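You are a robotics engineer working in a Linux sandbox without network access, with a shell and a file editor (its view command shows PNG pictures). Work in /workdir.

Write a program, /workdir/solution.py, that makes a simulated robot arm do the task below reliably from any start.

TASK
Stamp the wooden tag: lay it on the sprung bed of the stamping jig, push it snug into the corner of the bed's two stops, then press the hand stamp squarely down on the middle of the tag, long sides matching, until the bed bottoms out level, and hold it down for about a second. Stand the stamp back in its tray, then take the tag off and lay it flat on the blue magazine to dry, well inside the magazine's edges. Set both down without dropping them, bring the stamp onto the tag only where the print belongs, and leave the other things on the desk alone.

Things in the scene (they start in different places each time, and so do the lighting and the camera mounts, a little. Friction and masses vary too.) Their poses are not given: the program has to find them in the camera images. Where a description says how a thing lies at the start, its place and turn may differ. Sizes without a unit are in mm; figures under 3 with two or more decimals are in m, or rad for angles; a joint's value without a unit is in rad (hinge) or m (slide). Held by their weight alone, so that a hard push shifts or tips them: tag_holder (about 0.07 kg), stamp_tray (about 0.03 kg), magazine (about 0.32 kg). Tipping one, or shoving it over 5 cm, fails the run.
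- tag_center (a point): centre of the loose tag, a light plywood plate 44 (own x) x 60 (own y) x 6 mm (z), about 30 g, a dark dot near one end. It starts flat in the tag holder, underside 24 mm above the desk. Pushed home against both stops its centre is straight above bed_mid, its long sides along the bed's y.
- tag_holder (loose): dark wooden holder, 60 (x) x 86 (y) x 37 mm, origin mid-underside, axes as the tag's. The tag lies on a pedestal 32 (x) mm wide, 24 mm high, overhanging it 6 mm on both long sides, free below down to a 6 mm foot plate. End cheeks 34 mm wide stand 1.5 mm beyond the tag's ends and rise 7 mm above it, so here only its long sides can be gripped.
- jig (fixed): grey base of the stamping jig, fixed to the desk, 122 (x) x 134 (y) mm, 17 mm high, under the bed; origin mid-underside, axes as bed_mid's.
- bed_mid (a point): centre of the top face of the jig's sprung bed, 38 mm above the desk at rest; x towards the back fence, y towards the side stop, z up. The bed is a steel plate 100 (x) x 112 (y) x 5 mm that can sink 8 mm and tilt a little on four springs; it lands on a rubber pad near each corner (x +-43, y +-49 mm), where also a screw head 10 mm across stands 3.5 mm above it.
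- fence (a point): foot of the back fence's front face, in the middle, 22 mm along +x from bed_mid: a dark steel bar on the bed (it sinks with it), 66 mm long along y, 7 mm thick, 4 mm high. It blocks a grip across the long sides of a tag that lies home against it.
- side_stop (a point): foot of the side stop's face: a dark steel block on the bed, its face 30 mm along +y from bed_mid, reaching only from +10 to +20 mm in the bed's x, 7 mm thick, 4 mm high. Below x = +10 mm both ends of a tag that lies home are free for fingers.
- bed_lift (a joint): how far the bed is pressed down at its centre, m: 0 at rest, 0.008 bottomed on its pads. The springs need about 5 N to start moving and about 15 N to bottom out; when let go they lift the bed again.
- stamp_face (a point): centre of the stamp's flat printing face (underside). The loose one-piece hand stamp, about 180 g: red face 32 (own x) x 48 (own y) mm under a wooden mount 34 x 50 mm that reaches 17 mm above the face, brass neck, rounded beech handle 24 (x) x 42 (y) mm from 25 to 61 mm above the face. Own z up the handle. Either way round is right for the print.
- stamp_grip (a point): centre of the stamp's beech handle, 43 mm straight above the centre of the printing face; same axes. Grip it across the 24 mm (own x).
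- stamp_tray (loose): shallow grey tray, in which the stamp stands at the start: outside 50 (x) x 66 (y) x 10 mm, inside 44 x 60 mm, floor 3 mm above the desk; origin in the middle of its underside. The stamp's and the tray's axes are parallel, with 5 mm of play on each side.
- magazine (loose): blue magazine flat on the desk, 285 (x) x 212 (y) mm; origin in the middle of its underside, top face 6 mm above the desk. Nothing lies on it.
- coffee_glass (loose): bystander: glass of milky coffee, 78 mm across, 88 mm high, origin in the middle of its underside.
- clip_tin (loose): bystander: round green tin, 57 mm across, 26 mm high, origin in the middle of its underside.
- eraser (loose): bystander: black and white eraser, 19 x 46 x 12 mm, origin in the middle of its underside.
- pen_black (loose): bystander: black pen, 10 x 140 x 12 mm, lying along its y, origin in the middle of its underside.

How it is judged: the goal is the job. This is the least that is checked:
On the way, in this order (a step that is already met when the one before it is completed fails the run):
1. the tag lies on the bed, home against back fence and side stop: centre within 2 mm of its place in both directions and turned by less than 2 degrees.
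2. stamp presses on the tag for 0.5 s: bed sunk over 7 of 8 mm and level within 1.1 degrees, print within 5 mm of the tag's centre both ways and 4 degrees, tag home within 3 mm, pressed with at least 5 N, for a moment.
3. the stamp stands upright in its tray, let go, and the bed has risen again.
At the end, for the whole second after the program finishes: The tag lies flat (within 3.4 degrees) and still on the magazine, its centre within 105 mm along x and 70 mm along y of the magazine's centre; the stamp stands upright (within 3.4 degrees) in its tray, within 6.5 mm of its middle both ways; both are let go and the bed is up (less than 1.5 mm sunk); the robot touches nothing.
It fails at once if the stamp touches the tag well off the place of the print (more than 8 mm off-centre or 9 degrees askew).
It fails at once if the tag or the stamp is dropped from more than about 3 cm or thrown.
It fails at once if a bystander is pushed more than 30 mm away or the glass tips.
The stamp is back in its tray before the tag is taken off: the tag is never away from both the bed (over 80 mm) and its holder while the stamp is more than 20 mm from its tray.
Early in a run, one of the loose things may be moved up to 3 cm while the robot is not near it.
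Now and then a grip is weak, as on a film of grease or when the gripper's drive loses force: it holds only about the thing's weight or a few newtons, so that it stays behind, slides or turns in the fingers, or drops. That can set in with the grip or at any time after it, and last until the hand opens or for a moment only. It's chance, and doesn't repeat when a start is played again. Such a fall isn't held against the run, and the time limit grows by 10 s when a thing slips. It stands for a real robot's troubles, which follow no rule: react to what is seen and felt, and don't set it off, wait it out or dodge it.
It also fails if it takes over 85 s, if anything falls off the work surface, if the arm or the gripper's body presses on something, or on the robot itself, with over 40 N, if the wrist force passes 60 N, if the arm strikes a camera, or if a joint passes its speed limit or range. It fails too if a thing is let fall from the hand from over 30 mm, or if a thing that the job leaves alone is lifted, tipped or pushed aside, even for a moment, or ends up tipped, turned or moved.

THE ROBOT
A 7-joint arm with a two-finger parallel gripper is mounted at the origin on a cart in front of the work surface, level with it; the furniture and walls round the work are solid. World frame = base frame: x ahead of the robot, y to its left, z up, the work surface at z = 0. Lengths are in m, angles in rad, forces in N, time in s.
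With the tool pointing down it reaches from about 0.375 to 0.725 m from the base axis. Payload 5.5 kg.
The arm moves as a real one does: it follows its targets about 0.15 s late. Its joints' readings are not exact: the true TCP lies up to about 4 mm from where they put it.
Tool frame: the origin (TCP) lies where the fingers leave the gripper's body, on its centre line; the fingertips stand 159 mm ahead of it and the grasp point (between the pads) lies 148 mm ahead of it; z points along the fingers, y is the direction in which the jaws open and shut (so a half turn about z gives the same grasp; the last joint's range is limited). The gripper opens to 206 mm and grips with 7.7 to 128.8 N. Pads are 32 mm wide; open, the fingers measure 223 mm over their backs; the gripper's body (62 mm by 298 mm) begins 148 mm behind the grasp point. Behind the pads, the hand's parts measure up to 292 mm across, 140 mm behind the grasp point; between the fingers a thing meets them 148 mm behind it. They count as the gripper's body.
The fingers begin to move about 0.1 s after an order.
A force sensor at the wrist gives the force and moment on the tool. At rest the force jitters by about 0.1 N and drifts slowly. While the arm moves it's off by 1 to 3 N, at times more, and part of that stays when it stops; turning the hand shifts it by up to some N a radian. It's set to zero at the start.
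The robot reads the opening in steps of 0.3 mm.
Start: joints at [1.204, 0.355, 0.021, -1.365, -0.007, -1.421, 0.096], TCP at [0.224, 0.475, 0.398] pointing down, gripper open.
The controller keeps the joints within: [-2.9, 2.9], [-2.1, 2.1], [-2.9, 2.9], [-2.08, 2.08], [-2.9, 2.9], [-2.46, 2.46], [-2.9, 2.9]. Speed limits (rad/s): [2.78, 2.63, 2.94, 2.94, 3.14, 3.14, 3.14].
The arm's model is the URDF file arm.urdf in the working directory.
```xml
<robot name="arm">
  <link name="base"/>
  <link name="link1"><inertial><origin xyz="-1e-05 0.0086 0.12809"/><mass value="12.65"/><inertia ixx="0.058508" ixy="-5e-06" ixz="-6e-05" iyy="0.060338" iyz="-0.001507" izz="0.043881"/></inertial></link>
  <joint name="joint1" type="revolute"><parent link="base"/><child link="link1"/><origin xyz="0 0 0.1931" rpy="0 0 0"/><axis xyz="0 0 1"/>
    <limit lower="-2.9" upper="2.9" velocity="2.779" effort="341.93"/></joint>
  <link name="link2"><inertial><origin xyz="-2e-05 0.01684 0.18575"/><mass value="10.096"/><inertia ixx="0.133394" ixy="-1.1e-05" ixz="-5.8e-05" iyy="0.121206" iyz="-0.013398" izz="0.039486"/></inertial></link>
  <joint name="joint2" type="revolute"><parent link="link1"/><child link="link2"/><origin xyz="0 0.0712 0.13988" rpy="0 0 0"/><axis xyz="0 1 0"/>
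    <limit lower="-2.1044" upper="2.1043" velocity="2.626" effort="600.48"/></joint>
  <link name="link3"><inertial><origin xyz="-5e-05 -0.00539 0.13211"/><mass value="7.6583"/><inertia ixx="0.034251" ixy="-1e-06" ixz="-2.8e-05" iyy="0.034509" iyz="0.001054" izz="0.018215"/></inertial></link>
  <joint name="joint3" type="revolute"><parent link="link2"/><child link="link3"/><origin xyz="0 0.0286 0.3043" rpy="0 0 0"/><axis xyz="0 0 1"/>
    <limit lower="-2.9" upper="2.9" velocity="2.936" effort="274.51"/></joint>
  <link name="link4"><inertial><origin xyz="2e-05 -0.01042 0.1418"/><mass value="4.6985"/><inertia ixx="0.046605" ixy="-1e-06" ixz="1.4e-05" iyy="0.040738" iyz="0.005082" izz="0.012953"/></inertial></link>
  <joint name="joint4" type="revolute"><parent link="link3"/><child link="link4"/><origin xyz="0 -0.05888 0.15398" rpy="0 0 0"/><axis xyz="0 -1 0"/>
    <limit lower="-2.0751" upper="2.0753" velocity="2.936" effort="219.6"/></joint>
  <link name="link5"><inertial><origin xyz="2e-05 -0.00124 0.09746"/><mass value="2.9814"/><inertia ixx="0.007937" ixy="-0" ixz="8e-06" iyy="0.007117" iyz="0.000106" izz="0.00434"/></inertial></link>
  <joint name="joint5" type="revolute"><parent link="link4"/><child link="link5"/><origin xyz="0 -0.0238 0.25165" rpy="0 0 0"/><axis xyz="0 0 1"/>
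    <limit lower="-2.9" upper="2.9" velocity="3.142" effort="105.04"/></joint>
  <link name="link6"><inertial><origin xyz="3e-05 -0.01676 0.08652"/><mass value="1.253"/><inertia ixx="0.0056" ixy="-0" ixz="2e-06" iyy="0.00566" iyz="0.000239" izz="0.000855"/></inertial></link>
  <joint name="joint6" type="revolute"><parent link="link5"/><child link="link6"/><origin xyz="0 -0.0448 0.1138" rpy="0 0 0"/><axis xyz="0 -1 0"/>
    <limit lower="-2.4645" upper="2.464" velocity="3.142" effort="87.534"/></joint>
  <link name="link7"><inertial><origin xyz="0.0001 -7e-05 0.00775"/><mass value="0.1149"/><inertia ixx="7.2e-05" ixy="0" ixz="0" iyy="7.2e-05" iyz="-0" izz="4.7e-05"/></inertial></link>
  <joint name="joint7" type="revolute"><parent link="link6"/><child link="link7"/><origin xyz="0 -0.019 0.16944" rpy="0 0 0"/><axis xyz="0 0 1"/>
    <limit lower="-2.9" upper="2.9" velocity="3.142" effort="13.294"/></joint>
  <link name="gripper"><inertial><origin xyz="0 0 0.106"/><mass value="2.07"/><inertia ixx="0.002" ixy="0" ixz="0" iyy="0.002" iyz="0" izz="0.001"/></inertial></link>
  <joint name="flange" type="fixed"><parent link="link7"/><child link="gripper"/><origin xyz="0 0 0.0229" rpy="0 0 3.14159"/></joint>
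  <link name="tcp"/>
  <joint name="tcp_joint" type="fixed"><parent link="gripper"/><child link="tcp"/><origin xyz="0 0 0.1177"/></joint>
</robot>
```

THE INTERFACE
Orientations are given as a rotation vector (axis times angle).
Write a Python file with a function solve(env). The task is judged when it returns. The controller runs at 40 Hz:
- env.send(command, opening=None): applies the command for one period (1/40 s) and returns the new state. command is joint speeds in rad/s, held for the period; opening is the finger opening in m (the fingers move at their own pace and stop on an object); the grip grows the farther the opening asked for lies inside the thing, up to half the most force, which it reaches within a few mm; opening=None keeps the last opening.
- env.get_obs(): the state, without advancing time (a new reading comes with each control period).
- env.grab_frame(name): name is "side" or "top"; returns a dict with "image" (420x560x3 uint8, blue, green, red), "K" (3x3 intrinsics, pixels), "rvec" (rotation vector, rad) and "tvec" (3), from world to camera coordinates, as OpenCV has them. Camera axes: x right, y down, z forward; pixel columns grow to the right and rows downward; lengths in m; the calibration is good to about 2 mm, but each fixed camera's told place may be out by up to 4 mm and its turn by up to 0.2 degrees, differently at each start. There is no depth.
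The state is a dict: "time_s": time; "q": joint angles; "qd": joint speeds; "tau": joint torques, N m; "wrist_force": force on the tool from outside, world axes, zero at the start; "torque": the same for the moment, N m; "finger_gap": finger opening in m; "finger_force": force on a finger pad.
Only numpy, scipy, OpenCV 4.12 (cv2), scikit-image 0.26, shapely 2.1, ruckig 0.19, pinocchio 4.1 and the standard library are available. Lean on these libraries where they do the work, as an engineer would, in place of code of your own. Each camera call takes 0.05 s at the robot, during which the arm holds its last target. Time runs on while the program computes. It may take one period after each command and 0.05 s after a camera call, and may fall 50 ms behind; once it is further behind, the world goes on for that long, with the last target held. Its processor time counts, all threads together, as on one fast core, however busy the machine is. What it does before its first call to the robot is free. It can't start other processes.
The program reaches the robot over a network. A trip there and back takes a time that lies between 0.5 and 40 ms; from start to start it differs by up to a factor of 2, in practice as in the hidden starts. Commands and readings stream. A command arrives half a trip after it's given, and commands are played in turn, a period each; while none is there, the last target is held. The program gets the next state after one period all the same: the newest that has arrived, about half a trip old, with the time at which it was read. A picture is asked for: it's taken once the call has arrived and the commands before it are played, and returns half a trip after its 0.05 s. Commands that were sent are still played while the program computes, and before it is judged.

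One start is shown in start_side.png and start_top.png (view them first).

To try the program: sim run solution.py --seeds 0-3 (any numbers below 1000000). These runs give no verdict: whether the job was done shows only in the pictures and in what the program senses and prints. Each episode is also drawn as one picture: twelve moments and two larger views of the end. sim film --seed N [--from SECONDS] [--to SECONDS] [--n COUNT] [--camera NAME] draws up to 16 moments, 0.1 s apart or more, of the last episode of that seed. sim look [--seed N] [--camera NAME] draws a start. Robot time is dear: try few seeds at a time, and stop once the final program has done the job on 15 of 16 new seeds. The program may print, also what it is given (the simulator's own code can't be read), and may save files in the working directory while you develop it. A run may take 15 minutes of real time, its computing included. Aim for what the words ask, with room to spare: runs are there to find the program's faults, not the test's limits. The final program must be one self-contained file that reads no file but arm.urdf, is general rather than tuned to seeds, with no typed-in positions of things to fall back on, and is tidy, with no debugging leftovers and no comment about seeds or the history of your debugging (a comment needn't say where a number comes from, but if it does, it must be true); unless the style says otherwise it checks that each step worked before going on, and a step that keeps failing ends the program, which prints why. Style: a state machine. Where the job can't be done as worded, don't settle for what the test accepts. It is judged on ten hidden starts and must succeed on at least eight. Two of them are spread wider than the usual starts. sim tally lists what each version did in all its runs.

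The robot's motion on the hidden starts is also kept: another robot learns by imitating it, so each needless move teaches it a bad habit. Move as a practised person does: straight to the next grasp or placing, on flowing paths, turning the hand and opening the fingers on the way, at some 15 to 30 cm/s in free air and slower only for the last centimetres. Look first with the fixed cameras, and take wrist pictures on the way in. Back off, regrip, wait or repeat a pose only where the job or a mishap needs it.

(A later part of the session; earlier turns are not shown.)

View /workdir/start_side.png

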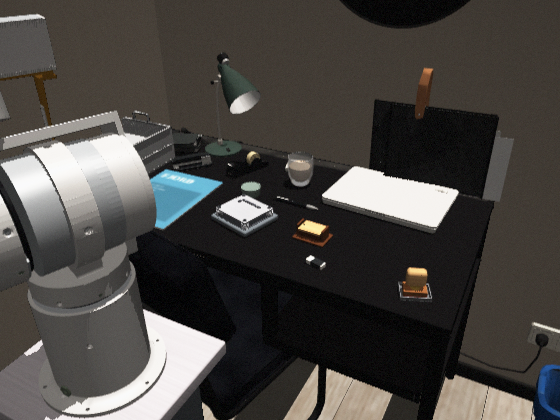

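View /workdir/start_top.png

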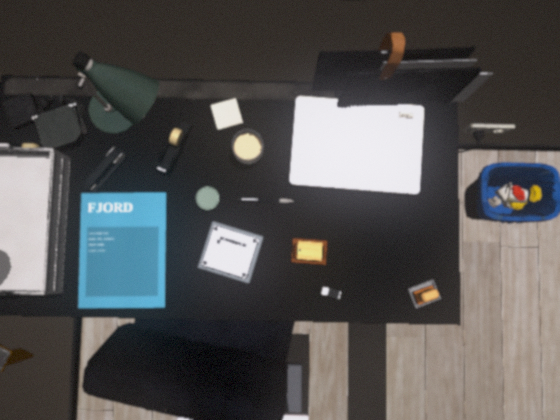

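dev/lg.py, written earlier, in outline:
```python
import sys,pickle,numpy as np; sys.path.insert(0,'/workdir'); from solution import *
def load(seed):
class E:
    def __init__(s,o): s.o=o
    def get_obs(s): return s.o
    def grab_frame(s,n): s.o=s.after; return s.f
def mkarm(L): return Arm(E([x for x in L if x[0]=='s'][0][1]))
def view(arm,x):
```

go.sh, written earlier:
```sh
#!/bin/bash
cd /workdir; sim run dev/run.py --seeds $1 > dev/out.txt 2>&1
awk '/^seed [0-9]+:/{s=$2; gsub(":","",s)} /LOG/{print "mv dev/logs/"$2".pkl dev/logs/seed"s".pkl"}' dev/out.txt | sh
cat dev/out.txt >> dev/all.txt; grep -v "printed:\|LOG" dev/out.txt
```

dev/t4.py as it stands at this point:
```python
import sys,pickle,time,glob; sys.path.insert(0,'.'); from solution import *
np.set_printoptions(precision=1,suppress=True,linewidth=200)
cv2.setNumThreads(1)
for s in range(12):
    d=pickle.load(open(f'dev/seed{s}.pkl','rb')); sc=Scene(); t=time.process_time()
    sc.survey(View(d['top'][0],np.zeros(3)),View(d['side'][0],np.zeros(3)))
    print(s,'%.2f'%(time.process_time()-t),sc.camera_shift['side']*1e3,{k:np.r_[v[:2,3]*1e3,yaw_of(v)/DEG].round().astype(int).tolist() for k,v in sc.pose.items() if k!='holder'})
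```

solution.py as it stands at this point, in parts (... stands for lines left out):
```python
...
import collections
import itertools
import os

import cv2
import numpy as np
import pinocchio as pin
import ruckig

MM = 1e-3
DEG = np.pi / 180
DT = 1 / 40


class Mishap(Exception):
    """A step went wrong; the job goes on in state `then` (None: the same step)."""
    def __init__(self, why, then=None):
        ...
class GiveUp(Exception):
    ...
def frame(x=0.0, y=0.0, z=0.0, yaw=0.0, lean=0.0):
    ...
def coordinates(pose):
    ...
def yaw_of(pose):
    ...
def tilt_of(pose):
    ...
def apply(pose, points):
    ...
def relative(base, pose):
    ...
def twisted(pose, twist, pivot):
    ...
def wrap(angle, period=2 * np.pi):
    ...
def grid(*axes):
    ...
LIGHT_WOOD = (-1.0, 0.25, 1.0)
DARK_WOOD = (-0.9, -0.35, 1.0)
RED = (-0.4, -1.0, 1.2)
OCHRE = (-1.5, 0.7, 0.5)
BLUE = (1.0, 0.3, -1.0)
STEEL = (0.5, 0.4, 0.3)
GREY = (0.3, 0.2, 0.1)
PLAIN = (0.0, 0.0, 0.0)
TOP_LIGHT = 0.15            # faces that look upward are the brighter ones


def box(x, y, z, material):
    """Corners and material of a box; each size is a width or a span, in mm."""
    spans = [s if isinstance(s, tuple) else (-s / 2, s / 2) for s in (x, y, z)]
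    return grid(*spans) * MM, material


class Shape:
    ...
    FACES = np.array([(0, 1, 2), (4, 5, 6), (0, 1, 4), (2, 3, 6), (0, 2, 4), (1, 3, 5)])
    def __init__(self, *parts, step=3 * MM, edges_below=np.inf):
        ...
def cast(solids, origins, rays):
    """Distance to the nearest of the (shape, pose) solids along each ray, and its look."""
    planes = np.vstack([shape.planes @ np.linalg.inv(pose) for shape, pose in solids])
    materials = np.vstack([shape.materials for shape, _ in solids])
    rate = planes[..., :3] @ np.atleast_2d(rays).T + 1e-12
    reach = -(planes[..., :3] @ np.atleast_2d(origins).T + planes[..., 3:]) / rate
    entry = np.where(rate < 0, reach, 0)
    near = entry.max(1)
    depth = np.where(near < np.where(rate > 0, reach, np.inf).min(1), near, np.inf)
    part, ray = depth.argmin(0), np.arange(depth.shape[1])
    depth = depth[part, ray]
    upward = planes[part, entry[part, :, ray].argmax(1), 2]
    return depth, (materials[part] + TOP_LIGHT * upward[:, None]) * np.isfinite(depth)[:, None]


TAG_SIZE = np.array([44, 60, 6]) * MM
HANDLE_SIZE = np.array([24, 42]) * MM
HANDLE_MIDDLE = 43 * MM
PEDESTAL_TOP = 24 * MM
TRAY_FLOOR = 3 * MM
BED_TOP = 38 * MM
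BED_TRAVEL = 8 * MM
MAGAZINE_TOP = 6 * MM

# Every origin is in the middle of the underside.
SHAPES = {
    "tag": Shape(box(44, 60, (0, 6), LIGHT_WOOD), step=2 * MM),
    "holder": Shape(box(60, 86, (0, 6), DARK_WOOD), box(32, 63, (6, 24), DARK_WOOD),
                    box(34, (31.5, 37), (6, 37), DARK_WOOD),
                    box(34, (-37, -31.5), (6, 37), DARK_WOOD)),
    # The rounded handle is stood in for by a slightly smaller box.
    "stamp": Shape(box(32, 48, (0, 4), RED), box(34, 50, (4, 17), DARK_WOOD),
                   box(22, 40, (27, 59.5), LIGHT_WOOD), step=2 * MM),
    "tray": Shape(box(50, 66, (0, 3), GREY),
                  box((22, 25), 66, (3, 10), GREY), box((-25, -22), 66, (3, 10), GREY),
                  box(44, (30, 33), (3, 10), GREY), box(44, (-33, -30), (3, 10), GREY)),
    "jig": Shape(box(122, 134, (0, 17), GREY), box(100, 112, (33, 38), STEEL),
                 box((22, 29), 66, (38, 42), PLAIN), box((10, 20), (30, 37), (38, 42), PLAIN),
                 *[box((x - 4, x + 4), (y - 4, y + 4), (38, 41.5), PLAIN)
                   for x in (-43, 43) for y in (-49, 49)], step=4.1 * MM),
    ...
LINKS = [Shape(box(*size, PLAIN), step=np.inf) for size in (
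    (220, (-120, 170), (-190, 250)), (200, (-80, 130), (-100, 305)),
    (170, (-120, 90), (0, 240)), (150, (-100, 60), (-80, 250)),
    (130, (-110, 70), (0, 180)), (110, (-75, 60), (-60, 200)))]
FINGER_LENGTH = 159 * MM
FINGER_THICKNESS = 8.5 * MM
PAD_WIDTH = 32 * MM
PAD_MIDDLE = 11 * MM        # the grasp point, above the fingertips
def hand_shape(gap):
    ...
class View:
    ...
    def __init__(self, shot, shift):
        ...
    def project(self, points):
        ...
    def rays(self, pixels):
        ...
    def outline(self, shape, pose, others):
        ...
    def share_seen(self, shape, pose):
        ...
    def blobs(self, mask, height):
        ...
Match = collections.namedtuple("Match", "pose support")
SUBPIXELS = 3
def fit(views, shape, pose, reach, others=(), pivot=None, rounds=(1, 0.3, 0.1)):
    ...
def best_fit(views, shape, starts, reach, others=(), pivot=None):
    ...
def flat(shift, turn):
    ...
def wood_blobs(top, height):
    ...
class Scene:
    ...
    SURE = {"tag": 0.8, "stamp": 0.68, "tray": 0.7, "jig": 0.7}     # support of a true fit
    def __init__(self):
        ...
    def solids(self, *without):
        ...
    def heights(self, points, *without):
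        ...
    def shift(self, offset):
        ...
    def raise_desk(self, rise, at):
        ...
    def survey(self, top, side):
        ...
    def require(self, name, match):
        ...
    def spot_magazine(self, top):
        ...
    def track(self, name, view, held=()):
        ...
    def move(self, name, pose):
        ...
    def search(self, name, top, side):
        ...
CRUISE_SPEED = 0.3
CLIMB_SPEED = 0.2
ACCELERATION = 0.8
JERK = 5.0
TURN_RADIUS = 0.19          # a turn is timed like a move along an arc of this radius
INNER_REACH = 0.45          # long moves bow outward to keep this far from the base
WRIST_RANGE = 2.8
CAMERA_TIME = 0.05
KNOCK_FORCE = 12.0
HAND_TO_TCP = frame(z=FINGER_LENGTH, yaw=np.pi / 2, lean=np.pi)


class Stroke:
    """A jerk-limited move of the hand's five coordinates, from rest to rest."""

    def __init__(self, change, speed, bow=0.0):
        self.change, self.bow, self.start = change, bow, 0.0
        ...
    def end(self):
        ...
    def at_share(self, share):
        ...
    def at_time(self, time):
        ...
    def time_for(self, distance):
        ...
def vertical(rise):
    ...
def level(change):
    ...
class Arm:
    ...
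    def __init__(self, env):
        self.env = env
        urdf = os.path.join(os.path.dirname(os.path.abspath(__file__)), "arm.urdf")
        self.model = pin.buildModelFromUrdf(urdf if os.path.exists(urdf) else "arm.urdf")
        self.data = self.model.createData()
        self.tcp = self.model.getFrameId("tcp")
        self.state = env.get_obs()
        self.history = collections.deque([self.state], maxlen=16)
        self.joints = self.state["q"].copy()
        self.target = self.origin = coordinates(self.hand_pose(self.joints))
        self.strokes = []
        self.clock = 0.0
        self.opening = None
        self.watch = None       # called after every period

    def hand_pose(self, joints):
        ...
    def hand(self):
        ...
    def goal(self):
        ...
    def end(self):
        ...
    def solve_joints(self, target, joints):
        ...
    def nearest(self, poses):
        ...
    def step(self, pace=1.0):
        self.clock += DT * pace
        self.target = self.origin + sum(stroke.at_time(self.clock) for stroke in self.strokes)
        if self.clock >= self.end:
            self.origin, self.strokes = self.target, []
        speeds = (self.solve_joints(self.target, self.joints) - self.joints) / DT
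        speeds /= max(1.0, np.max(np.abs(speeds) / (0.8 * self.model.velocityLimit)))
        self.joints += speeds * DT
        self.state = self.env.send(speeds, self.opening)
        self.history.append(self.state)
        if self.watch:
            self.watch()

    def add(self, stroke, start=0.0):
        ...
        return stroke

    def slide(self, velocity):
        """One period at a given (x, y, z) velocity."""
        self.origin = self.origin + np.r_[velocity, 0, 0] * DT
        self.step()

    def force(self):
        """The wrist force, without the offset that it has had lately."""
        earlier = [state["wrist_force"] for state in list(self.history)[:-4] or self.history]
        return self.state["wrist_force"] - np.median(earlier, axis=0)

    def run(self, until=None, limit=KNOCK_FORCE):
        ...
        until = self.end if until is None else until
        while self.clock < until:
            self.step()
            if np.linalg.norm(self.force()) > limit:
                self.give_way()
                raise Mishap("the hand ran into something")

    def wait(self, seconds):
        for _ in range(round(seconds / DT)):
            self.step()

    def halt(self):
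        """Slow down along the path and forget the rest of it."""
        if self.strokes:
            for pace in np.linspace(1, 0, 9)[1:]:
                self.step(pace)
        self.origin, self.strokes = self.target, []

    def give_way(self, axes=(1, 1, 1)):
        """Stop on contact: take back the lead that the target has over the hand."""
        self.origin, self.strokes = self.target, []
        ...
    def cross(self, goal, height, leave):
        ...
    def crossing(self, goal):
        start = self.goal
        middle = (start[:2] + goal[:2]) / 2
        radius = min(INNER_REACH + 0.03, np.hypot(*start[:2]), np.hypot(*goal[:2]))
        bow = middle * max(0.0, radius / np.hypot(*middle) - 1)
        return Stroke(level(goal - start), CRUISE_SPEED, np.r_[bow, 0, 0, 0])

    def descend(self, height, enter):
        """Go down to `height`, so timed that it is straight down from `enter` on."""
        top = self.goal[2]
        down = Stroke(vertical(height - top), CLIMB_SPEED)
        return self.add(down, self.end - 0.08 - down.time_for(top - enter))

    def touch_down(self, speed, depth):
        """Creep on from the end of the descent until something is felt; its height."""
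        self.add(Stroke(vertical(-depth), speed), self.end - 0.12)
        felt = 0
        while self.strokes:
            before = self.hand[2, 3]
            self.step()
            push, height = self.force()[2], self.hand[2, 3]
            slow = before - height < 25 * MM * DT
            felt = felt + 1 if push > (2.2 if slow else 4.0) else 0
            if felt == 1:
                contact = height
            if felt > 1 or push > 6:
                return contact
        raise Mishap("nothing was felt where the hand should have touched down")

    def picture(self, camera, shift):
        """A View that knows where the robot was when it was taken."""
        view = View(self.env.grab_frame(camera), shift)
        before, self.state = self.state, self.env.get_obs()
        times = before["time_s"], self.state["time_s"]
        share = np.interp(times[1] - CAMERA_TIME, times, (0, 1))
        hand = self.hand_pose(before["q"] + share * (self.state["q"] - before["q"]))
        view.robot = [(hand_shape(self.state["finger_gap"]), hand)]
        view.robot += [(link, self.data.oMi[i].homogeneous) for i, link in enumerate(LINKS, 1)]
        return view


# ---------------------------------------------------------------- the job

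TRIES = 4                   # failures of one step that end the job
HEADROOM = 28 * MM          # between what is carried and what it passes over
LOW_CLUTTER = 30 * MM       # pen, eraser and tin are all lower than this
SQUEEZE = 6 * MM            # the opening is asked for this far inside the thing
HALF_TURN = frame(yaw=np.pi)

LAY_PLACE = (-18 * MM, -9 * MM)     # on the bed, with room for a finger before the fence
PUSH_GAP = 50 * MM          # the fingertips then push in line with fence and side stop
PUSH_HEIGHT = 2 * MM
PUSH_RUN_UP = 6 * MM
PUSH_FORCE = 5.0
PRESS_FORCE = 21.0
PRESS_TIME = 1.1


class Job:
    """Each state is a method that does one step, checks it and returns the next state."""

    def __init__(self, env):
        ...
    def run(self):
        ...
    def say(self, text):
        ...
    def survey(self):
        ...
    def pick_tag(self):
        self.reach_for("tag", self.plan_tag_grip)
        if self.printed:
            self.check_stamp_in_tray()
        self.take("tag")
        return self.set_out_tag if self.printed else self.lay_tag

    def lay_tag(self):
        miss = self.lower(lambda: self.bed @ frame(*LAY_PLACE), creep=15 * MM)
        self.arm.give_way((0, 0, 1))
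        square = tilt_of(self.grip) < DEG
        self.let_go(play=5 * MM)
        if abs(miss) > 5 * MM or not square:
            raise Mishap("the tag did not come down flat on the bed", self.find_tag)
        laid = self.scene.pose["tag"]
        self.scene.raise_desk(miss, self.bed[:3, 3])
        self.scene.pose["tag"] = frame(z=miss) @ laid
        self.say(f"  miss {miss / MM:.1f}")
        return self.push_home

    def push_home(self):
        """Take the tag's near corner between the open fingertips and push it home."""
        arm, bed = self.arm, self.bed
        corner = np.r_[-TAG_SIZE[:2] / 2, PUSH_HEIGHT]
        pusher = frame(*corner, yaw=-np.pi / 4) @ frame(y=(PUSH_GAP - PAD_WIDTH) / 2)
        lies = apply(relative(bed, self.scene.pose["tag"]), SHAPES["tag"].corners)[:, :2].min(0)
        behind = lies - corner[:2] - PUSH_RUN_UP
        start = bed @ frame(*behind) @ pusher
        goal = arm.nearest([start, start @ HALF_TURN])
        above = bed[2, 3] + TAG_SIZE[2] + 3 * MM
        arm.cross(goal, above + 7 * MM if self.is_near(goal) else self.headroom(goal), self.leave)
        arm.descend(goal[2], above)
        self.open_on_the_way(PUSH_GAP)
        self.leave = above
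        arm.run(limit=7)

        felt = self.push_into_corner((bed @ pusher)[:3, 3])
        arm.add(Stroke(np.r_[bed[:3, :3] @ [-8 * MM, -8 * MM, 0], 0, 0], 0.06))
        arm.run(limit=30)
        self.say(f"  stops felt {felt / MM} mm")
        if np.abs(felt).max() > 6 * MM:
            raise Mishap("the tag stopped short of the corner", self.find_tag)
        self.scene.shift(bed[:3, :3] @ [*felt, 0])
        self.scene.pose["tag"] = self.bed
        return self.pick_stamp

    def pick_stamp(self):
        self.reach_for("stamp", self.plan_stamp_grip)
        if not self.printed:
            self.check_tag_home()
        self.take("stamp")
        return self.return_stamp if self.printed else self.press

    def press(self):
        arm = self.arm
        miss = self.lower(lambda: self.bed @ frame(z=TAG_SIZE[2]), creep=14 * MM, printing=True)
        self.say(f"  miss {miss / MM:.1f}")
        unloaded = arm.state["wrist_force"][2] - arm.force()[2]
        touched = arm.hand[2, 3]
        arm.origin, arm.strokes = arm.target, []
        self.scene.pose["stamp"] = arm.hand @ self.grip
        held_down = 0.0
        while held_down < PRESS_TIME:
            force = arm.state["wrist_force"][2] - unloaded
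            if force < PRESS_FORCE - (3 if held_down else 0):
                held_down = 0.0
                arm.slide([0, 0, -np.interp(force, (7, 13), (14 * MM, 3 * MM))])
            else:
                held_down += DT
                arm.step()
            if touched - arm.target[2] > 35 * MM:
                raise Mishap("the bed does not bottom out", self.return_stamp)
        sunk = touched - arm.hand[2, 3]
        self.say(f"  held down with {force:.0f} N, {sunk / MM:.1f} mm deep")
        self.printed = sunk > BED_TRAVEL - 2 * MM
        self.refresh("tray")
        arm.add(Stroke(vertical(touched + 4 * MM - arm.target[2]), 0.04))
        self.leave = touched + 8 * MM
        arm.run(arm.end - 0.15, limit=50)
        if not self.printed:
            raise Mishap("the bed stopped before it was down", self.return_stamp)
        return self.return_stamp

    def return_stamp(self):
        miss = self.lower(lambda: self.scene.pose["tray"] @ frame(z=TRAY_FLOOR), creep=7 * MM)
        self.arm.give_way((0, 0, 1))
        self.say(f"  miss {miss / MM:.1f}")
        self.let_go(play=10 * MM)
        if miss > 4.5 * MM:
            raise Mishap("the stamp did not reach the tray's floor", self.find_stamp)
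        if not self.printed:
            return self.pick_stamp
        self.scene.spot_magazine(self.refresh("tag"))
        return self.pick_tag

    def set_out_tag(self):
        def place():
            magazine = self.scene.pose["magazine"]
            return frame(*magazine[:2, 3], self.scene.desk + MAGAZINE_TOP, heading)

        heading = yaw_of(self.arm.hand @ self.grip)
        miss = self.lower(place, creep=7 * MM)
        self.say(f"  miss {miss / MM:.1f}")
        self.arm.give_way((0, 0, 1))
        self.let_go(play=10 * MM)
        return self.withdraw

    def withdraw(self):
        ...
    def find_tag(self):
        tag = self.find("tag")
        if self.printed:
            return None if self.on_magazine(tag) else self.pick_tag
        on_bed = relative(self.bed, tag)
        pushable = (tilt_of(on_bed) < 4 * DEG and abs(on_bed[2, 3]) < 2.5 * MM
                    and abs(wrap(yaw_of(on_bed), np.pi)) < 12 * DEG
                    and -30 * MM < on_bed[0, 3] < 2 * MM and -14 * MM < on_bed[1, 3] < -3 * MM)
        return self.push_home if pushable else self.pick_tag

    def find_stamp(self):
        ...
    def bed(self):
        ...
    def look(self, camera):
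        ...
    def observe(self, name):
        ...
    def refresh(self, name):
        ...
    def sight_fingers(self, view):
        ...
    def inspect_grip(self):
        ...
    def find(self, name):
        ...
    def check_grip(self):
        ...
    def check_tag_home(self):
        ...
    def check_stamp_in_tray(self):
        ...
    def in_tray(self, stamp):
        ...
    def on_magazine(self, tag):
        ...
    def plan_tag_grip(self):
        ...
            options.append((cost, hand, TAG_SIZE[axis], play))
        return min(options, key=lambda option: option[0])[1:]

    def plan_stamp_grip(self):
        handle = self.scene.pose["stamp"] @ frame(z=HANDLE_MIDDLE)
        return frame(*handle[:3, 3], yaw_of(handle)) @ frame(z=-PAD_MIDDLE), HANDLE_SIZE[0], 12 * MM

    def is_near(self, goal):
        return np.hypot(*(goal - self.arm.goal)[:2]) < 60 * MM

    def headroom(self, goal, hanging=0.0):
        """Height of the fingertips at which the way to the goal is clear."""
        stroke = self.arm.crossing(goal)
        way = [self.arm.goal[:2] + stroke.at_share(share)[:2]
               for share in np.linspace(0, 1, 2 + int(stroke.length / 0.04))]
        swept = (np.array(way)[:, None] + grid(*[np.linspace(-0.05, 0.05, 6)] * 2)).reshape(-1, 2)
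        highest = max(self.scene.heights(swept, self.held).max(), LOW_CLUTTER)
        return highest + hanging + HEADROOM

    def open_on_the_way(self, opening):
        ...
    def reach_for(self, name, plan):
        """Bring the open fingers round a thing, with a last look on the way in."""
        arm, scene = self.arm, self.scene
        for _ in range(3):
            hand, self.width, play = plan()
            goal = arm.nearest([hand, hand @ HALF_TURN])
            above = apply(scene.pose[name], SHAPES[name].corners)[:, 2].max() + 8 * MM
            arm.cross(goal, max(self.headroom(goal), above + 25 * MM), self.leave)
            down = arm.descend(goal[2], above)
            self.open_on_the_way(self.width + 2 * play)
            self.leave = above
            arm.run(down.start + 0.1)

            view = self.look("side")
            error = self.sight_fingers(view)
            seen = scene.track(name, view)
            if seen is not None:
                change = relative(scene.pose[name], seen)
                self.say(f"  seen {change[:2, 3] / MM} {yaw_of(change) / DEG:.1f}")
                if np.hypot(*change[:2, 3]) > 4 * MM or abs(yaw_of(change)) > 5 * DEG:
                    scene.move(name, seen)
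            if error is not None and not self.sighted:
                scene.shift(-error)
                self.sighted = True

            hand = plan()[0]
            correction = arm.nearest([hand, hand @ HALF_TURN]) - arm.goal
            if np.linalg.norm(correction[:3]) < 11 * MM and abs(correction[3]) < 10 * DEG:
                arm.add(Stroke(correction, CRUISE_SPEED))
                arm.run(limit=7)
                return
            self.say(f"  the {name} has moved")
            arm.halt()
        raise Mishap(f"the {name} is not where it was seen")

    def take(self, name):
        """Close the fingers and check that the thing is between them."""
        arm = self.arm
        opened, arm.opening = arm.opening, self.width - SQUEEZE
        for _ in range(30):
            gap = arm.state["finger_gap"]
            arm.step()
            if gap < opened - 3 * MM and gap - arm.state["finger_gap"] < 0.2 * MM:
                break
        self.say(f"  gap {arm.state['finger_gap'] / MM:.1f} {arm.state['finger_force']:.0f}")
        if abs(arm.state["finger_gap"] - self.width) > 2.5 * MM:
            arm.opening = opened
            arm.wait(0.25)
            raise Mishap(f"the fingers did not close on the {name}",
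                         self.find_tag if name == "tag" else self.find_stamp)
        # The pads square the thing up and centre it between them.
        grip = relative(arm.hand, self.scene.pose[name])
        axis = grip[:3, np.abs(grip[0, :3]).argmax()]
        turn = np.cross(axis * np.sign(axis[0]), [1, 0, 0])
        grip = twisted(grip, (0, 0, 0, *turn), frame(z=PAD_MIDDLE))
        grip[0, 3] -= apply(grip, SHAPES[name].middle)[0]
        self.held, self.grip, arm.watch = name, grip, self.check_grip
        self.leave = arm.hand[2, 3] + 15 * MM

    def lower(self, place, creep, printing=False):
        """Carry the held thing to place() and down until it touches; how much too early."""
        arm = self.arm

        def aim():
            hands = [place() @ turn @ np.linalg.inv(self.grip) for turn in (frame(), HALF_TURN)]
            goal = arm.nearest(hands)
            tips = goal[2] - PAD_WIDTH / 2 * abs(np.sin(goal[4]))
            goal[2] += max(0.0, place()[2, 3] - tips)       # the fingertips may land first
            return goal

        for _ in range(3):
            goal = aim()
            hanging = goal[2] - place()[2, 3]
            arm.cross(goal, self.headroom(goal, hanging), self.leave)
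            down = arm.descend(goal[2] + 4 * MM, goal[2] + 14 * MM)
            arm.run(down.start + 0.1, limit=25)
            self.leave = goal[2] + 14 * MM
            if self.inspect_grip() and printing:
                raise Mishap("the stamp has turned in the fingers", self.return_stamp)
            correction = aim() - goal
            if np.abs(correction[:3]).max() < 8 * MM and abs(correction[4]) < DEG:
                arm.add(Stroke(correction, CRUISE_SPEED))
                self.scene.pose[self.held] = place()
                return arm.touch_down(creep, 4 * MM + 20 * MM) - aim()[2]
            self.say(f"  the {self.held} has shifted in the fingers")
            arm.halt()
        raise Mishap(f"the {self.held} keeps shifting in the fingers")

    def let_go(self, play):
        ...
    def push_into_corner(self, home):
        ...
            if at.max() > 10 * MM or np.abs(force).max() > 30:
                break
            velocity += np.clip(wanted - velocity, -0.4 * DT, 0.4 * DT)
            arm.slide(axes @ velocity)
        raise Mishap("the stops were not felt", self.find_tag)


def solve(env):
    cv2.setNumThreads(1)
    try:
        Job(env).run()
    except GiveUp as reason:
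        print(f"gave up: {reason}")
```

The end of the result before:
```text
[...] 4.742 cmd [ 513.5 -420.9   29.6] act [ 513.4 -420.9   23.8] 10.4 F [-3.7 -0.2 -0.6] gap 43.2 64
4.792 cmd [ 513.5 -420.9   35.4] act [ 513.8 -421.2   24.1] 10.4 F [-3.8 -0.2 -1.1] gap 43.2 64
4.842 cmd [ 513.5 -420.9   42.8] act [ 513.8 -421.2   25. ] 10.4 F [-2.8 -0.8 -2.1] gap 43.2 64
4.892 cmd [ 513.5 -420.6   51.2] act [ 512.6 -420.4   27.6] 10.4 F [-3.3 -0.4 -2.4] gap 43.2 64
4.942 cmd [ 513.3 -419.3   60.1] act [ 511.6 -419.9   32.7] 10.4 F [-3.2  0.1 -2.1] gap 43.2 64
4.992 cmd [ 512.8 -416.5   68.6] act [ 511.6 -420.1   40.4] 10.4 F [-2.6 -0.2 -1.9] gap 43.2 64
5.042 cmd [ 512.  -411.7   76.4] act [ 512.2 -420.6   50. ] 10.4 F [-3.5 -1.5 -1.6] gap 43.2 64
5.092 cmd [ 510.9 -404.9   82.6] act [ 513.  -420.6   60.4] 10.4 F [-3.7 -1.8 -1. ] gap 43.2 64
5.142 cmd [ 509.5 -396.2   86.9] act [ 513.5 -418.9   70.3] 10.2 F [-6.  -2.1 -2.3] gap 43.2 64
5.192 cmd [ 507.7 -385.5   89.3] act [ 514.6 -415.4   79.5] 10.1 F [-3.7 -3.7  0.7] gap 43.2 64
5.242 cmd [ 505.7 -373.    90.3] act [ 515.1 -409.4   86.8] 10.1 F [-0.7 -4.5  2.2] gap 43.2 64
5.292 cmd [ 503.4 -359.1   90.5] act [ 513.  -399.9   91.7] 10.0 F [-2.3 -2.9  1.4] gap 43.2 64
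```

```bash
cd /workdir; python - <<'E'
s=open('solution.py').read()
def rep(a,b,n=1):
    global s
    assert s.count(a)>=1,a
    s=s.replace(a,b)
def between(a,b,new):
    global s
    i=s.index(a); j=s.index(b,i); s=s[:i]+new+s[j:]
rep("import ruckig\n","import ruckig\nfrom scipy.spatial import ConvexHull\n")
between('def box(x, y, z, material):','TAG_SIZE =','''def box(x, y, z, material, bevel=0):
    """Corners and material of a box; each size is a width or a span, in mm."""
    spans = [s if isinstance(s, tuple) else (-s / 2, s / 2) for s in (x, y, z)]
    corners = grid(*spans)
    if bevel:
        inward = bevel * np.sign(corners.mean(0) - corners)
        corners = np.vstack([corners + inward * (1 - axis) for axis in np.eye(3)])
    return corners * MM, material


class Shape:
    """Convex parts: the planes of their faces, and points spread along their edges."""

    def __init__(self, *parts, step=3 * MM, edges_below=np.inf):
        self.corners = np.vstack([corners for corners, _ in parts])
        self.middle = (self.corners.min(0) + self.corners.max(0)) / 2
        planes, materials, edges = [], [], []
        for corners, material in parts:
            hull = ConvexHull(corners)
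            faces, face_of = np.unique(hull.equations.round(7) + 0.0, axis=0, return_inverse=True)
            planes.append(faces)
            materials.append(np.tile(material, (len(faces), 1)))
            triangle, across = np.nonzero(face_of[:, None] < face_of[hull.neighbors])
            ends = hull.simplices[triangle[:, None], (across[:, None] + [1, 2]) % 3]
            edges.append(corners[ends])
        self.planes, self.materials = np.vstack(planes), np.vstack(materials)
        self.face_counts = [len(faces) for faces in planes]

        starts, ends = np.vstack(edges).transpose(1, 0, 2)
        lengths = np.linalg.norm(ends - starts, axis=1)
        counts = (lengths / step + 1e-6).astype(int)
        counts[counts < 2] = 0
        edge = np.repeat(np.arange(len(counts)), counts)
        along = np.concatenate([(np.arange(n) + 0.5) / max(n, 1) for n in counts])
        points = starts[edge] + along[:, None] * (ends - starts)[edge]
        keep = points[:, 2] < edges_below
        self.points = points[keep]
        self.tangents = ((ends - starts) / lengths[:, None])[edge][keep]


def cast(solids, origins, rays):
    """Distance to the nearest of the (shape, pose) solids along each ray, and its look."""
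    origins, rays = np.atleast_2d(origins), np.atleast_2d(rays)
    count = max(len(origins), len(rays))
    depth, look = np.full(count, np.inf), np.zeros((count, 3))
    for shape, pose in solids:
        # Only rays through the shape's bounding sphere need the full test.
        centre = apply(pose, shape.middle) - origins
        past = (centre * rays).sum(1) ** 2 / (rays * rays).sum(1)
        radius = np.linalg.norm(shape.corners - shape.middle, axis=1).max()
        if ((centre * centre).sum(1) - past).min() > radius ** 2:
            continue
        planes = shape.planes @ np.linalg.inv(pose)
        rate = planes[:, :3] @ rays.T + 1e-12
        reach = -(planes[:, :3] @ origins.T + planes[:, 3:]) / rate
        entry, exit_ = np.where(rate < 0, reach, 0), np.where(rate > 0, reach, np.inf)
        first = 0
        for last in np.cumsum(shape.face_counts):
            near = entry[first:last].max(0)
            hit = np.flatnonzero((near < exit_[first:last].min(0)) & (near < depth))
            if len(hit):
                face = first + entry[first:last, hit].argmax(0)
                depth[hit] = near[hit]
                look[hit] = shape.materials[face] + TOP_LIGHT * planes[face, 2:3]
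            first = last
    return depth, look


''')
rep('''    # The rounded handle is stood in for by a slightly smaller box.
''','')
rep("box(22, 40, (27, 59.5), LIGHT_WOOD), step=2 * MM)","box(24, 42, (25, 61), LIGHT_WOOD, bevel=4), step=2 * MM)")
rep("step=4.1 * MM","step=4.5 * MM")
open('solution.py','w').write(s)
E
cat > dev/t5.py <<'E'
from lg import *
import time
for bev in(2,3,4,5,6):
  for red in ((3,4,5) if bev==4 else (4,)):
    sh=Shape(box(32, 48, (0, red), RED), box(34, 50, (red, 17), DARK_WOOD),box(24, 42, (25, 61), LIGHT_WOOD, bevel=bev), step=2 * MM)
    R=[];t=time.process_time()
    for s in range(12):
        d=pickle.load(open(f'dev/seed{s}.pkl','rb')); sc=Scene(); top=View(d['top'][0],np.zeros(3))
        sc.survey(top,View(d['side'][0],np.zeros(3))); side=View(d['side'][0],sc.camera_shift['side'])
        a=fit([top],sh,sc.pose['stamp'],flat(.008,.14),sc.solids('stamp')); t=time.process_time(); b=fit([side],sh,sc.pose['stamp'],flat(.008,.14),sc.solids('stamp')); t=time.process_time()-t
        R.append([a.support*100,b.support*100,*(b.pose-a.pose)[:2,3]*1e3,(yaw_of(b.pose)-yaw_of(a.pose))/DEG,(yaw_of(a.pose)-yaw_of(sc.pose['tray']))/DEG])
    print(bev,red,np.mean(R,0),np.std(R,0),t)
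t=time.process_time(); hand_shape(.05); print(time.process_time()-t)
E
python dev/t5.py
```

```text
2 4 [86.4 78.9 -2.  -0.5  0.1  1. ] [3.9 5.5 0.9 1.  2.  2. ] 0.009919102000000013
3 4 [87.1 80.8 -1.3 -0.3  0.2  1. ] [3.6 7.1 0.9 0.7 1.9 2. ] 0.010509648000000205
4 3 [87.1 83.1 -0.6 -0.1 -0.3  0.9] [3.8 7.4 1.1 0.6 1.6 2. ] 0.010944370999999897
4 4 [87.  85.6 -0.6 -0.2 -0.2  1. ] [3.8 6.3 1.1 0.6 1.5 2. ] 0.01119680199999884
4 5 [87.1 86.2 -0.6 -0.1  0.   1. ] [3.8 7.4 0.9 0.7 1.4 2. ] 0.01146387499999868
5 4 [87.4 86.9 -0.1 -0.  -0.1  0.9] [3.6 5.1 0.9 0.7 1.6 2. ] 0.010334194000000352
6 4 [87.6 86.5  0.4  0.2 -0.2  1. ] [3.8 4.3 0.9 0.6 1.3 2. ] 0.010612582999996789
0.0012399010000017086
```

```bash
cd /workdir; cat > dev/ed.py <<'E'
s=open('/workdir/solution.py').read()
def rep(a,b):
    global s
    assert s.count(a)==1,(s.count(a),a)
    s=s.replace(a,b)
def between(a,b,new):
    global s
    assert s.count(a)==1,(s.count(a),a)
    i=s.index(a); j=s.index(b,i); s=s[:i]+new+s[j:]
def save(): open('/workdir/solution.py','w').write(s)
E
python - <<'E'
exec(open('dev/ed.py').read())
rep("bevel=4","bevel=5")
rep('''        self.watch = None       # called after every period
''','''        self.watch = None       # called after every period
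        self.contact = None     # where the hand last bore on something, until it has left
''')
rep('''        self.history.append(self.state)
''','''        if self.contact is not None and np.linalg.norm(self.hand[:3, 3] - self.contact) > 4 * MM:
            self.contact = None
            self.history.clear()
        self.history.append(self.state)
''')
between("    def force(self):","    def wait(self",'''    def unloaded_force(self):
        """What the wrist sensor has lately been reading, its offset being unsteady."""
        states = list(self.history)
        return np.median([state["wrist_force"] for state in states[:-4] or states], axis=0)

    def run(self, until=None, limit=KNOCK_FORCE):
        """Follow the strokes; running into something is a mishap."""
        until = self.end if until is None else until
        while self.clock < until:
            self.step()
            force = np.linalg.norm(self.state["wrist_force"] - self.unloaded_force())
            if force > (limit if self.contact is None else 35):
                self.give_way()
                raise Mishap("the hand ran into something")

''')
rep('''        self.origin, self.strokes = self.target, []
        lead = (self.target[:3] - self.hand[:3, 3]) * axes
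        for _ in range(2):
            self.slide(-lead / (2 * DT))
''','''        self.origin, self.strokes = self.target, []
        self.contact = self.hand[:3, 3]
        lead = (self.target[:3] - self.contact) * axes
        for share in (0.7, 0.3):
            self.slide(-lead * share / DT)
''')
between("    def descend(self","    def picture(self",'''    def descend(self, height, enter):
        """Go down to just above `height`, straight down from the height `enter` on.

        Returns the time at which there is last room to think again.
        """
        top = self.goal[2]
        down = Stroke(vertical(height + SLOW_ZONE - top), CLIMB_SPEED)
        self.add(down, self.end - 0.08 - down.time_for(top - enter))
        return down.start + max(0.1, down.time_for(top - enter - 25 * MM))

    def ease_in(self):
        """Finish a descent slowly: after a quick stop the joints stick short of the target."""
        height = self.goal[2] - SLOW_ZONE
        self.add(Stroke(vertical(-SLOW_ZONE), 20 * MM), self.end - 0.12)
        self.run(limit=7)
        for _ in range(12):
            if self.hand[2, 3] < height + 2.5 * MM:
                break
            self.step()

    def touch_down(self, speed):
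        """Creep on from the end of a descent until something is felt.

        Returns the height of the touch and the wrist force from before it.
        """
        expected = self.goal[2] - SLOW_ZONE
        self.add(Stroke(vertical(-SLOW_ZONE - 20 * MM), speed), self.end - 0.12)
        doubted = np.inf
        while self.strokes:
            before = self.hand[2, 3]
            self.step()
            height, unloaded = self.hand[2, 3], self.unloaded_force()
            slow = before - height < 25 * MM * DT and height < expected + 2 * SLOW_ZONE
            if self.state["wrist_force"][2] - unloaded[2] < (2.8 if slow else 7):
                continue
            if height < expected + SLOW_ZONE or abs(height - doubted) < MM:
                return height, unloaded
            # Too early: it may be only the sensor's error on the move.
            self.give_way((0, 0, 1))
            self.wait(0.15)
            if self.state["wrist_force"][2] - unloaded[2] > 3:
                return height, unloaded
            doubted, self.contact = height, None
            self.add(Stroke(vertical(expected - 20 * MM - self.goal[2]), speed))
        raise Mishap("nothing was felt where the hand should have touched down")

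''')
rep("KNOCK_FORCE = 12.0\n","KNOCK_FORCE = 12.0\nSLOW_ZONE = 4 * MM          # the end of every descent\n")

# job
between("    def lay_tag(self):","    def pick_stamp(self):",'''    def lay_tag(self):
        miss = self.set_down(lambda: self.bed @ frame(*LAY_PLACE), creep=12 * MM, play=5 * MM)
        if abs(miss) > 5 * MM or tilt_of(self.grip) > DEG:
            raise Mishap("the tag did not come down flat on the bed", self.find_tag)
        laid = self.scene.pose["tag"]
        self.scene.raise_desk(miss, self.bed[:3, 3])
        self.scene.pose["tag"] = frame(z=miss) @ laid
        return self.push_home

    def push_home(self):
        """Take the tag's near corner between the open fingertips and push it home."""
        arm, bed = self.arm, self.bed
        corner = np.r_[-TAG_SIZE[:2] / 2, PUSH_HEIGHT]
        pusher = frame(*corner, yaw=-np.pi / 4) @ frame(y=(PUSH_GAP - PAD_WIDTH) / 2)
        lies = apply(relative(bed, self.scene.pose["tag"]), SHAPES["tag"].corners)[:, :2].min(0)
        start = bed @ frame(*(lies - corner[:2] - PUSH_RUN_UP)) @ pusher
        goal = arm.nearest([start, start @ HALF_TURN])
        above = bed[2, 3] + TAG_SIZE[2] + 3 * MM
        near = np.hypot(*(goal - arm.goal)[:2]) < 60 * MM
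        arm.cross(goal, above + 6 * MM if near else self.headroom(goal), self.leave)
        arm.descend(goal[2], above)
        self.open_on_the_way(PUSH_GAP)
        self.leave = above
        arm.ease_in()

        try:
            felt = self.push_into_corner((bed @ pusher)[:3, 3])
        finally:
            # Opening lets go with no drag on the tag, unlike drawing the hand back.
            arm.opening = PUSH_GAP + 12 * MM
            arm.give_way((1, 1, 0))
            arm.wait(0.1)
            arm.add(Stroke(np.r_[bed[:3, :3] @ [-3 * MM, -3 * MM, 0], 0, 0], CLIMB_SPEED))
        self.say(f"  stops felt {felt / MM} mm")
        if np.abs(felt).max() > 6 * MM:
            raise Mishap("the tag stopped short of the corner", self.find_tag)
        self.scene.shift(bed[:3, :3] @ [*felt, 0])
        self.scene.pose["tag"] = self.bed
        return self.pick_stamp

''')
between("        miss = self.lower(lambda: self.bed @ frame(z=TAG_SIZE[2])","        held_down = 0.0\n        while",'''        self.bring(lambda: self.bed @ frame(z=TAG_SIZE[2]), printing=True)
        expected = arm.goal[2] - SLOW_ZONE
        touched, unloaded = arm.touch_down(14 * MM)
        self.say(f"  miss {(touched - expected) / MM:.1f} at {relative(self.bed, arm.hand @ self.grip)[:2, 3] / MM}")
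        arm.origin, arm.strokes = arm.target, []
''')
rep('force = arm.state["wrist_force"][2] - unloaded\n','force = arm.state["wrist_force"][2] - unloaded[2]\n')
rep('''        arm.add(Stroke(vertical(touched + 4 * MM - arm.target[2]), 0.04))
        self.leave = touched + 8 * MM
        arm.run(arm.end - 0.15, limit=50)
''','''        arm.add(Stroke(vertical(touched + 5 * MM - arm.target[2]), 0.04))
        arm.run(arm.end - 0.15, limit=np.inf)
        arm.contact, self.leave = arm.hand[:3, 3] + [0, 0, 3.9 * MM], touched + 10 * MM
''')
rep('''        miss = self.lower(lambda: self.scene.pose["tray"] @ frame(z=TRAY_FLOOR), creep=7 * MM)
        self.arm.give_way((0, 0, 1))
        self.say(f"  miss {miss / MM:.1f}")
        self.let_go(play=10 * MM)
''','''        miss = self.set_down(lambda: self.scene.pose["tray"] @ frame(z=TRAY_FLOOR),
                             creep=7 * MM, play=10 * MM)
''')
rep('''        miss = self.lower(place, creep=7 * MM)
        self.say(f"  miss {miss / MM:.1f}")
        self.arm.give_way((0, 0, 1))
        self.let_go(play=10 * MM)
''','''        self.set_down(place, creep=7 * MM, play=10 * MM)
''')
rep('''        pushable = (tilt_of(on_bed) < 4 * DEG and abs(on_bed[2, 3]) < 2.5 * MM
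                    and abs(wrap(yaw_of(on_bed), np.pi)) < 12 * DEG
                    and -30 * MM < on_bed[0, 3] < 2 * MM and -14 * MM < on_bed[1, 3] < -3 * MM)
''','''        x, y, z = on_bed[:3, 3] / MM
        pushable = (tilt_of(on_bed) < 3 * DEG and abs(wrap(yaw_of(on_bed), np.pi)) < 12 * DEG
                    and -30 < x < 2 and -14 < y < (2 if x > -8 else -4) and abs(z) < 2)
''')
between("    def is_near(self","    def headroom","")
rep('''            down = arm.descend(goal[2], above)
            self.open_on_the_way(self.width + 2 * play)
            self.leave = above
            arm.run(down.start + 0.1)
''','''            last_look = arm.descend(goal[2], above)
            self.open_on_the_way(self.width + 2 * play)
            self.leave = above
            arm.run(last_look)
''')
rep("abs(yaw_of(change)) > 5 * DEG","abs(yaw_of(change)) > 7 * DEG")
rep('''            if error is not None and not self.sighted:
                scene.shift(-error)
                self.sighted = True

            hand = plan()[0]
            correction = arm.nearest([hand, hand @ HALF_TURN]) - arm.goal
''','''            if error is not None and not self.sighted:
                scene.shift(-error)

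            hand = plan()[0]
            correction = arm.nearest([hand, hand @ HALF_TURN]) - goal
''')
rep('''                arm.add(Stroke(correction, CRUISE_SPEED))
                arm.run(limit=7)
''','''                arm.add(Stroke(correction, CRUISE_SPEED))
                arm.ease_in()
''')
rep('''        self.leave = arm.hand[2, 3] + 15 * MM
''','''        arm.contact, self.leave = arm.hand[:3, 3], arm.hand[2, 3] + 15 * MM
        if not self.sighted:
            error = self.sight_fingers(self.look("side"))
            if error is not None:
                self.scene.shift(-error)
                self.sighted = True
''')
rep('''self.say(f"  gap {arm.state['finger_gap'] / MM:.1f} {arm.state['finger_force']:.0f}")''','''self.say(f"  gap {arm.state['finger_gap'] / MM:.1f} {arm.state['finger_force']:.0f} err {(arm.hand[:3, 3] - arm.target[:3]) / MM}")''')
between("    def lower(self, place","def solve(env)",'''    def bring(self, place, printing=False):
        """Carry the held thing to place(), seeing to it on the way how it sits in the hand."""
        arm = self.arm

        def aim():
            hands = [place() @ turn @ np.linalg.inv(self.grip) for turn in (frame(), HALF_TURN)]
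            goal = arm.nearest(hands)
            tips = goal[2] - PAD_WIDTH / 2 * abs(np.sin(goal[4]))
            goal[2] += max(0.0, place()[2, 3] - tips)       # the fingertips may land first
            return goal

        for _ in range(3):
            goal = aim()
            arm.cross(goal, self.headroom(goal, hanging=goal[2] - place()[2, 3]), self.leave)
            last_look = arm.descend(goal[2], goal[2] + 14 * MM)
            arm.run(last_look)
            self.leave = goal[2] + 14 * MM
            if self.inspect_grip() and printing:
                raise Mishap("the stamp has turned in the fingers", self.return_stamp)
            correction = aim() - goal
            if np.abs(correction[:3]).max() < 8 * MM and abs(correction[4]) < DEG:
                arm.add(Stroke(correction, CRUISE_SPEED))
                self.scene.pose[self.held] = place()
                return
            self.say(f"  the {self.held} has shifted in the fingers")
            arm.halt()
        raise Mishap(f"the {self.held} keeps shifting in the fingers")

    def set_down(self, place, creep, play):
        """Lower the held thing until it rests and let go; how much too early it touched."""
        arm, name = self.arm, self.held
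        self.bring(place)
        expected = arm.goal[2] - SLOW_ZONE
        touched, _ = arm.touch_down(creep)
        self.held, arm.watch, arm.opening = None, None, self.width + 2 * play
        arm.give_way((0, 0, 1))
        self.say(f"  miss {(touched - expected) / MM:.1f} at {relative(place(), arm.hand @ self.grip)[:2, 3] / MM}")
        self.scene.pose[name][:2, 3] = (arm.hand @ self.grip)[:2, 3]
        self.leave = apply(self.scene.pose[name], SHAPES[name].corners)[:, 2].max() + 3 * MM
        for _ in range(20):
            if arm.state["finger_gap"] > self.width + MM:
                break
            arm.step()
        return touched - expected

    def push_into_corner(self, home):
        """Push to the fence, then along it to the side stop; where the hand ends, from home."""
        arm = self.arm
        axes = self.bed[:3, :2]
        unloaded = np.median([state["wrist_force"] for state in list(arm.history)[-3:]], axis=0)
        velocity = np.zeros(2)
        at_fence = False
        for _ in range(round(6 / DT)):
            force = (unloaded - arm.state["wrist_force"]) @ axes
            at = (arm.hand[:3, 3] - home) @ axes
            to_go = (home - arm.target[:3]) @ axes
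            # Sliding along the fence takes up to as much force as pushes the tag against it.
            firm = force > (FENCE_FORCE, STOP_FORCE + max(force[0], 0))
            if firm.all():
                self.say(f"  force {force}")
                return at
            if at.max() > 10 * MM or np.abs(force).max() > 30:
                break
            if firm[0] and not at_fence and at[0] > -8 * MM:
                at_fence, velocity[0] = True, 0.0
                arm.give_way((1, 1, 0))
            if at_fence:
                wanted = np.array([5 * MM, 10 * MM]) * ~firm
            else:
                wanted = np.array([np.interp(to_go[0], (MM, 10 * MM), (10 * MM, 45 * MM)),
                                   np.clip((to_go[1] - 3.5 * MM) * 6, 0, 35 * MM)])
            velocity += np.clip(wanted - velocity, -0.4 * DT, 0.4 * DT)
            arm.slide(axes @ velocity)
        raise Mishap("the stops were not felt", self.find_tag)


''')
rep("PUSH_FORCE = 5.0\n","FENCE_FORCE = 3.0\nSTOP_FORCE = 5.0\n")
save()
E
dev/go.sh 0-1
```

```text
seed 0: ran (26.1 s, 0.27 s of it while the program computed)
  peaks (forces smoothed over 0.04 s; joint_speed as a share of its limit): {'wrist_N': 10.08, 'joint_speed': 0.52}
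      0.0 s  survey
      0.1 s  pick_tag
      3.8 s    fingers [2.4 1.2] 0.72
      3.8 s    seen [-1.2  0.9] 0.6
      4.8 s    gap 43.2 64 err [ 0.7 -0.4  0.8]
      4.8 s    fingers [-11.5  -0. ] 0.64
      4.8 s  lay_tag
      7.0 s    fingers [14.3  0.7] 0.93
      7.0 s    slip [-1.4 -2. ] -0.5 0.94
      7.7 s    miss 3.4 at [ 2.3 -1.2]
      7.8 s  push_home
     11.8 s    the stops were not felt
     12.0 s  find_tag
     12.1 s  push_home
     15.6 s    the stops were not felt
     15.8 s  find_tag
     15.9 s  pick_tag
     17.0 s    fingers [ 7.9 -5. ] 0.96
     17.0 s    seen [-1. -1.] -2.9
     18.1 s    gap 54.3 3 err [1.1 0.3 0.8]
     18.4 s    the fingers did not close on the tag
     18.4 s  find_tag
     18.5 s  pick_tag
     20.0 s    fingers [12.3 -1.2] 0.97
     20.0 s    seen [-1.4 -0.3] -1.4
     21.1 s    gap 38.2 1 err [0.7 0.7 0.6]
     21.4 s    the fingers did not close on the tag
     21.4 s  find_tag
     21.4 s  pick_tag
     21.9 s    fingers [15.   1.1] 0.95
     21.9 s    seen [-1.4  0. ] 0.3
     22.9 s    gap 38.2 1 err [0.8 0.  0.6]
     23.1 s    the fingers did not close on the tag
     23.1 s  find_tag
     23.2 s  pick_tag
     23.7 s    fingers [13.6  0.3] 0.94
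     23.7 s    seen [-2.   0.6] 2.0
     24.6 s    gap 38.2 1 err [0.7 0.1 0.5]
     24.8 s    the fingers did not close on the tag
    gave up: pick_tag failed 4 times: the fingers did not close on the tag
seed 1: ran (29.46 s, 0.17 s of it while the program computed)
  peaks (forces smoothed over 0.04 s; joint_speed as a share of its limit): {'wrist_N': 29.29, 'joint_speed': 0.62}
      0.0 s  survey
      0.1 s  pick_tag
      3.1 s    fingers [-2.   7.6] 0.99
      3.1 s    seen [ 0.8 -5.2] -0.7
      3.1 s    the tag has moved
      3.5 s    fingers [0.3 0.1] 0.98
      3.5 s    seen [-0.9  5.2] 0.0
      4.5 s    gap 43.2 64 err [ 0.9 -0.8  0.9]
      4.6 s    fingers [0.1 0.1] 0.94
      4.6 s  lay_tag
      5.8 s    fingers [0. 0.] 0.94
      5.8 s    slip [-0.8 -0.8] -1.2 0.97
      6.8 s    miss -0.2 at [ 0.9 -0.7]
      6.8 s  push_home
     10.6 s    force [ 8.4 13.7]
     10.8 s    stops felt [2.6 1.8] mm
     10.8 s  pick_stamp
     12.3 s    fingers [4.1 2.8] 0.99
     12.3 s    seen [0. 0.] -0.0
     13.3 s    tag off [0.3 0.6] -0.6
     13.6 s    gap 23.8 64 err [ 0.5 -0.6  0.7]
     13.6 s  press
     15.3 s    fingers [5.2 3.5] 0.92
     15.3 s    slip [-1.7 -1.5] -1.8 0.80
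     16.1 s    miss -0.4 at [ 1.1 -0.9]
     18.3 s    held down with 27 N, 7.8 mm deep
     18.7 s  return_stamp
     20.4 s    fingers [11.   4.8] 0.96
     20.4 s    slip [ 0.  -5.3] -0.5 0.80
     21.3 s    miss 1.4 at [ 0.7 -0.6]
     21.4 s  pick_tag
     23.1 s    fingers [-0.4 -0.1] 0.97
     23.1 s    seen [-0.6 -0.6] -1.2
     23.9 s    stamp off [2.1 2. ]
     24.2 s    gap 58.7 64 err [ 0.9 -0.9  0.9]
     24.2 s  set_out_tag
     24.6 s    the hand ran into something
     24.6 s  set_out_tag
     26.2 s    fingers [0.3 0.2] 0.95
     26.2 s    slip [-1.4 -0.5] -1.6 0.88
     27.2 s    miss 1.1 at [0.8 0.7]
     27.3 s  withdraw
     28.2 s    tag on magazine [-1.8 -0.7]
     28.2 s  done
seed 0 drawn, picture: /workdir/pics/film_19_0.png
seed 1 drawn, picture: /workdir/pics/film_19_1.png
2 run
```

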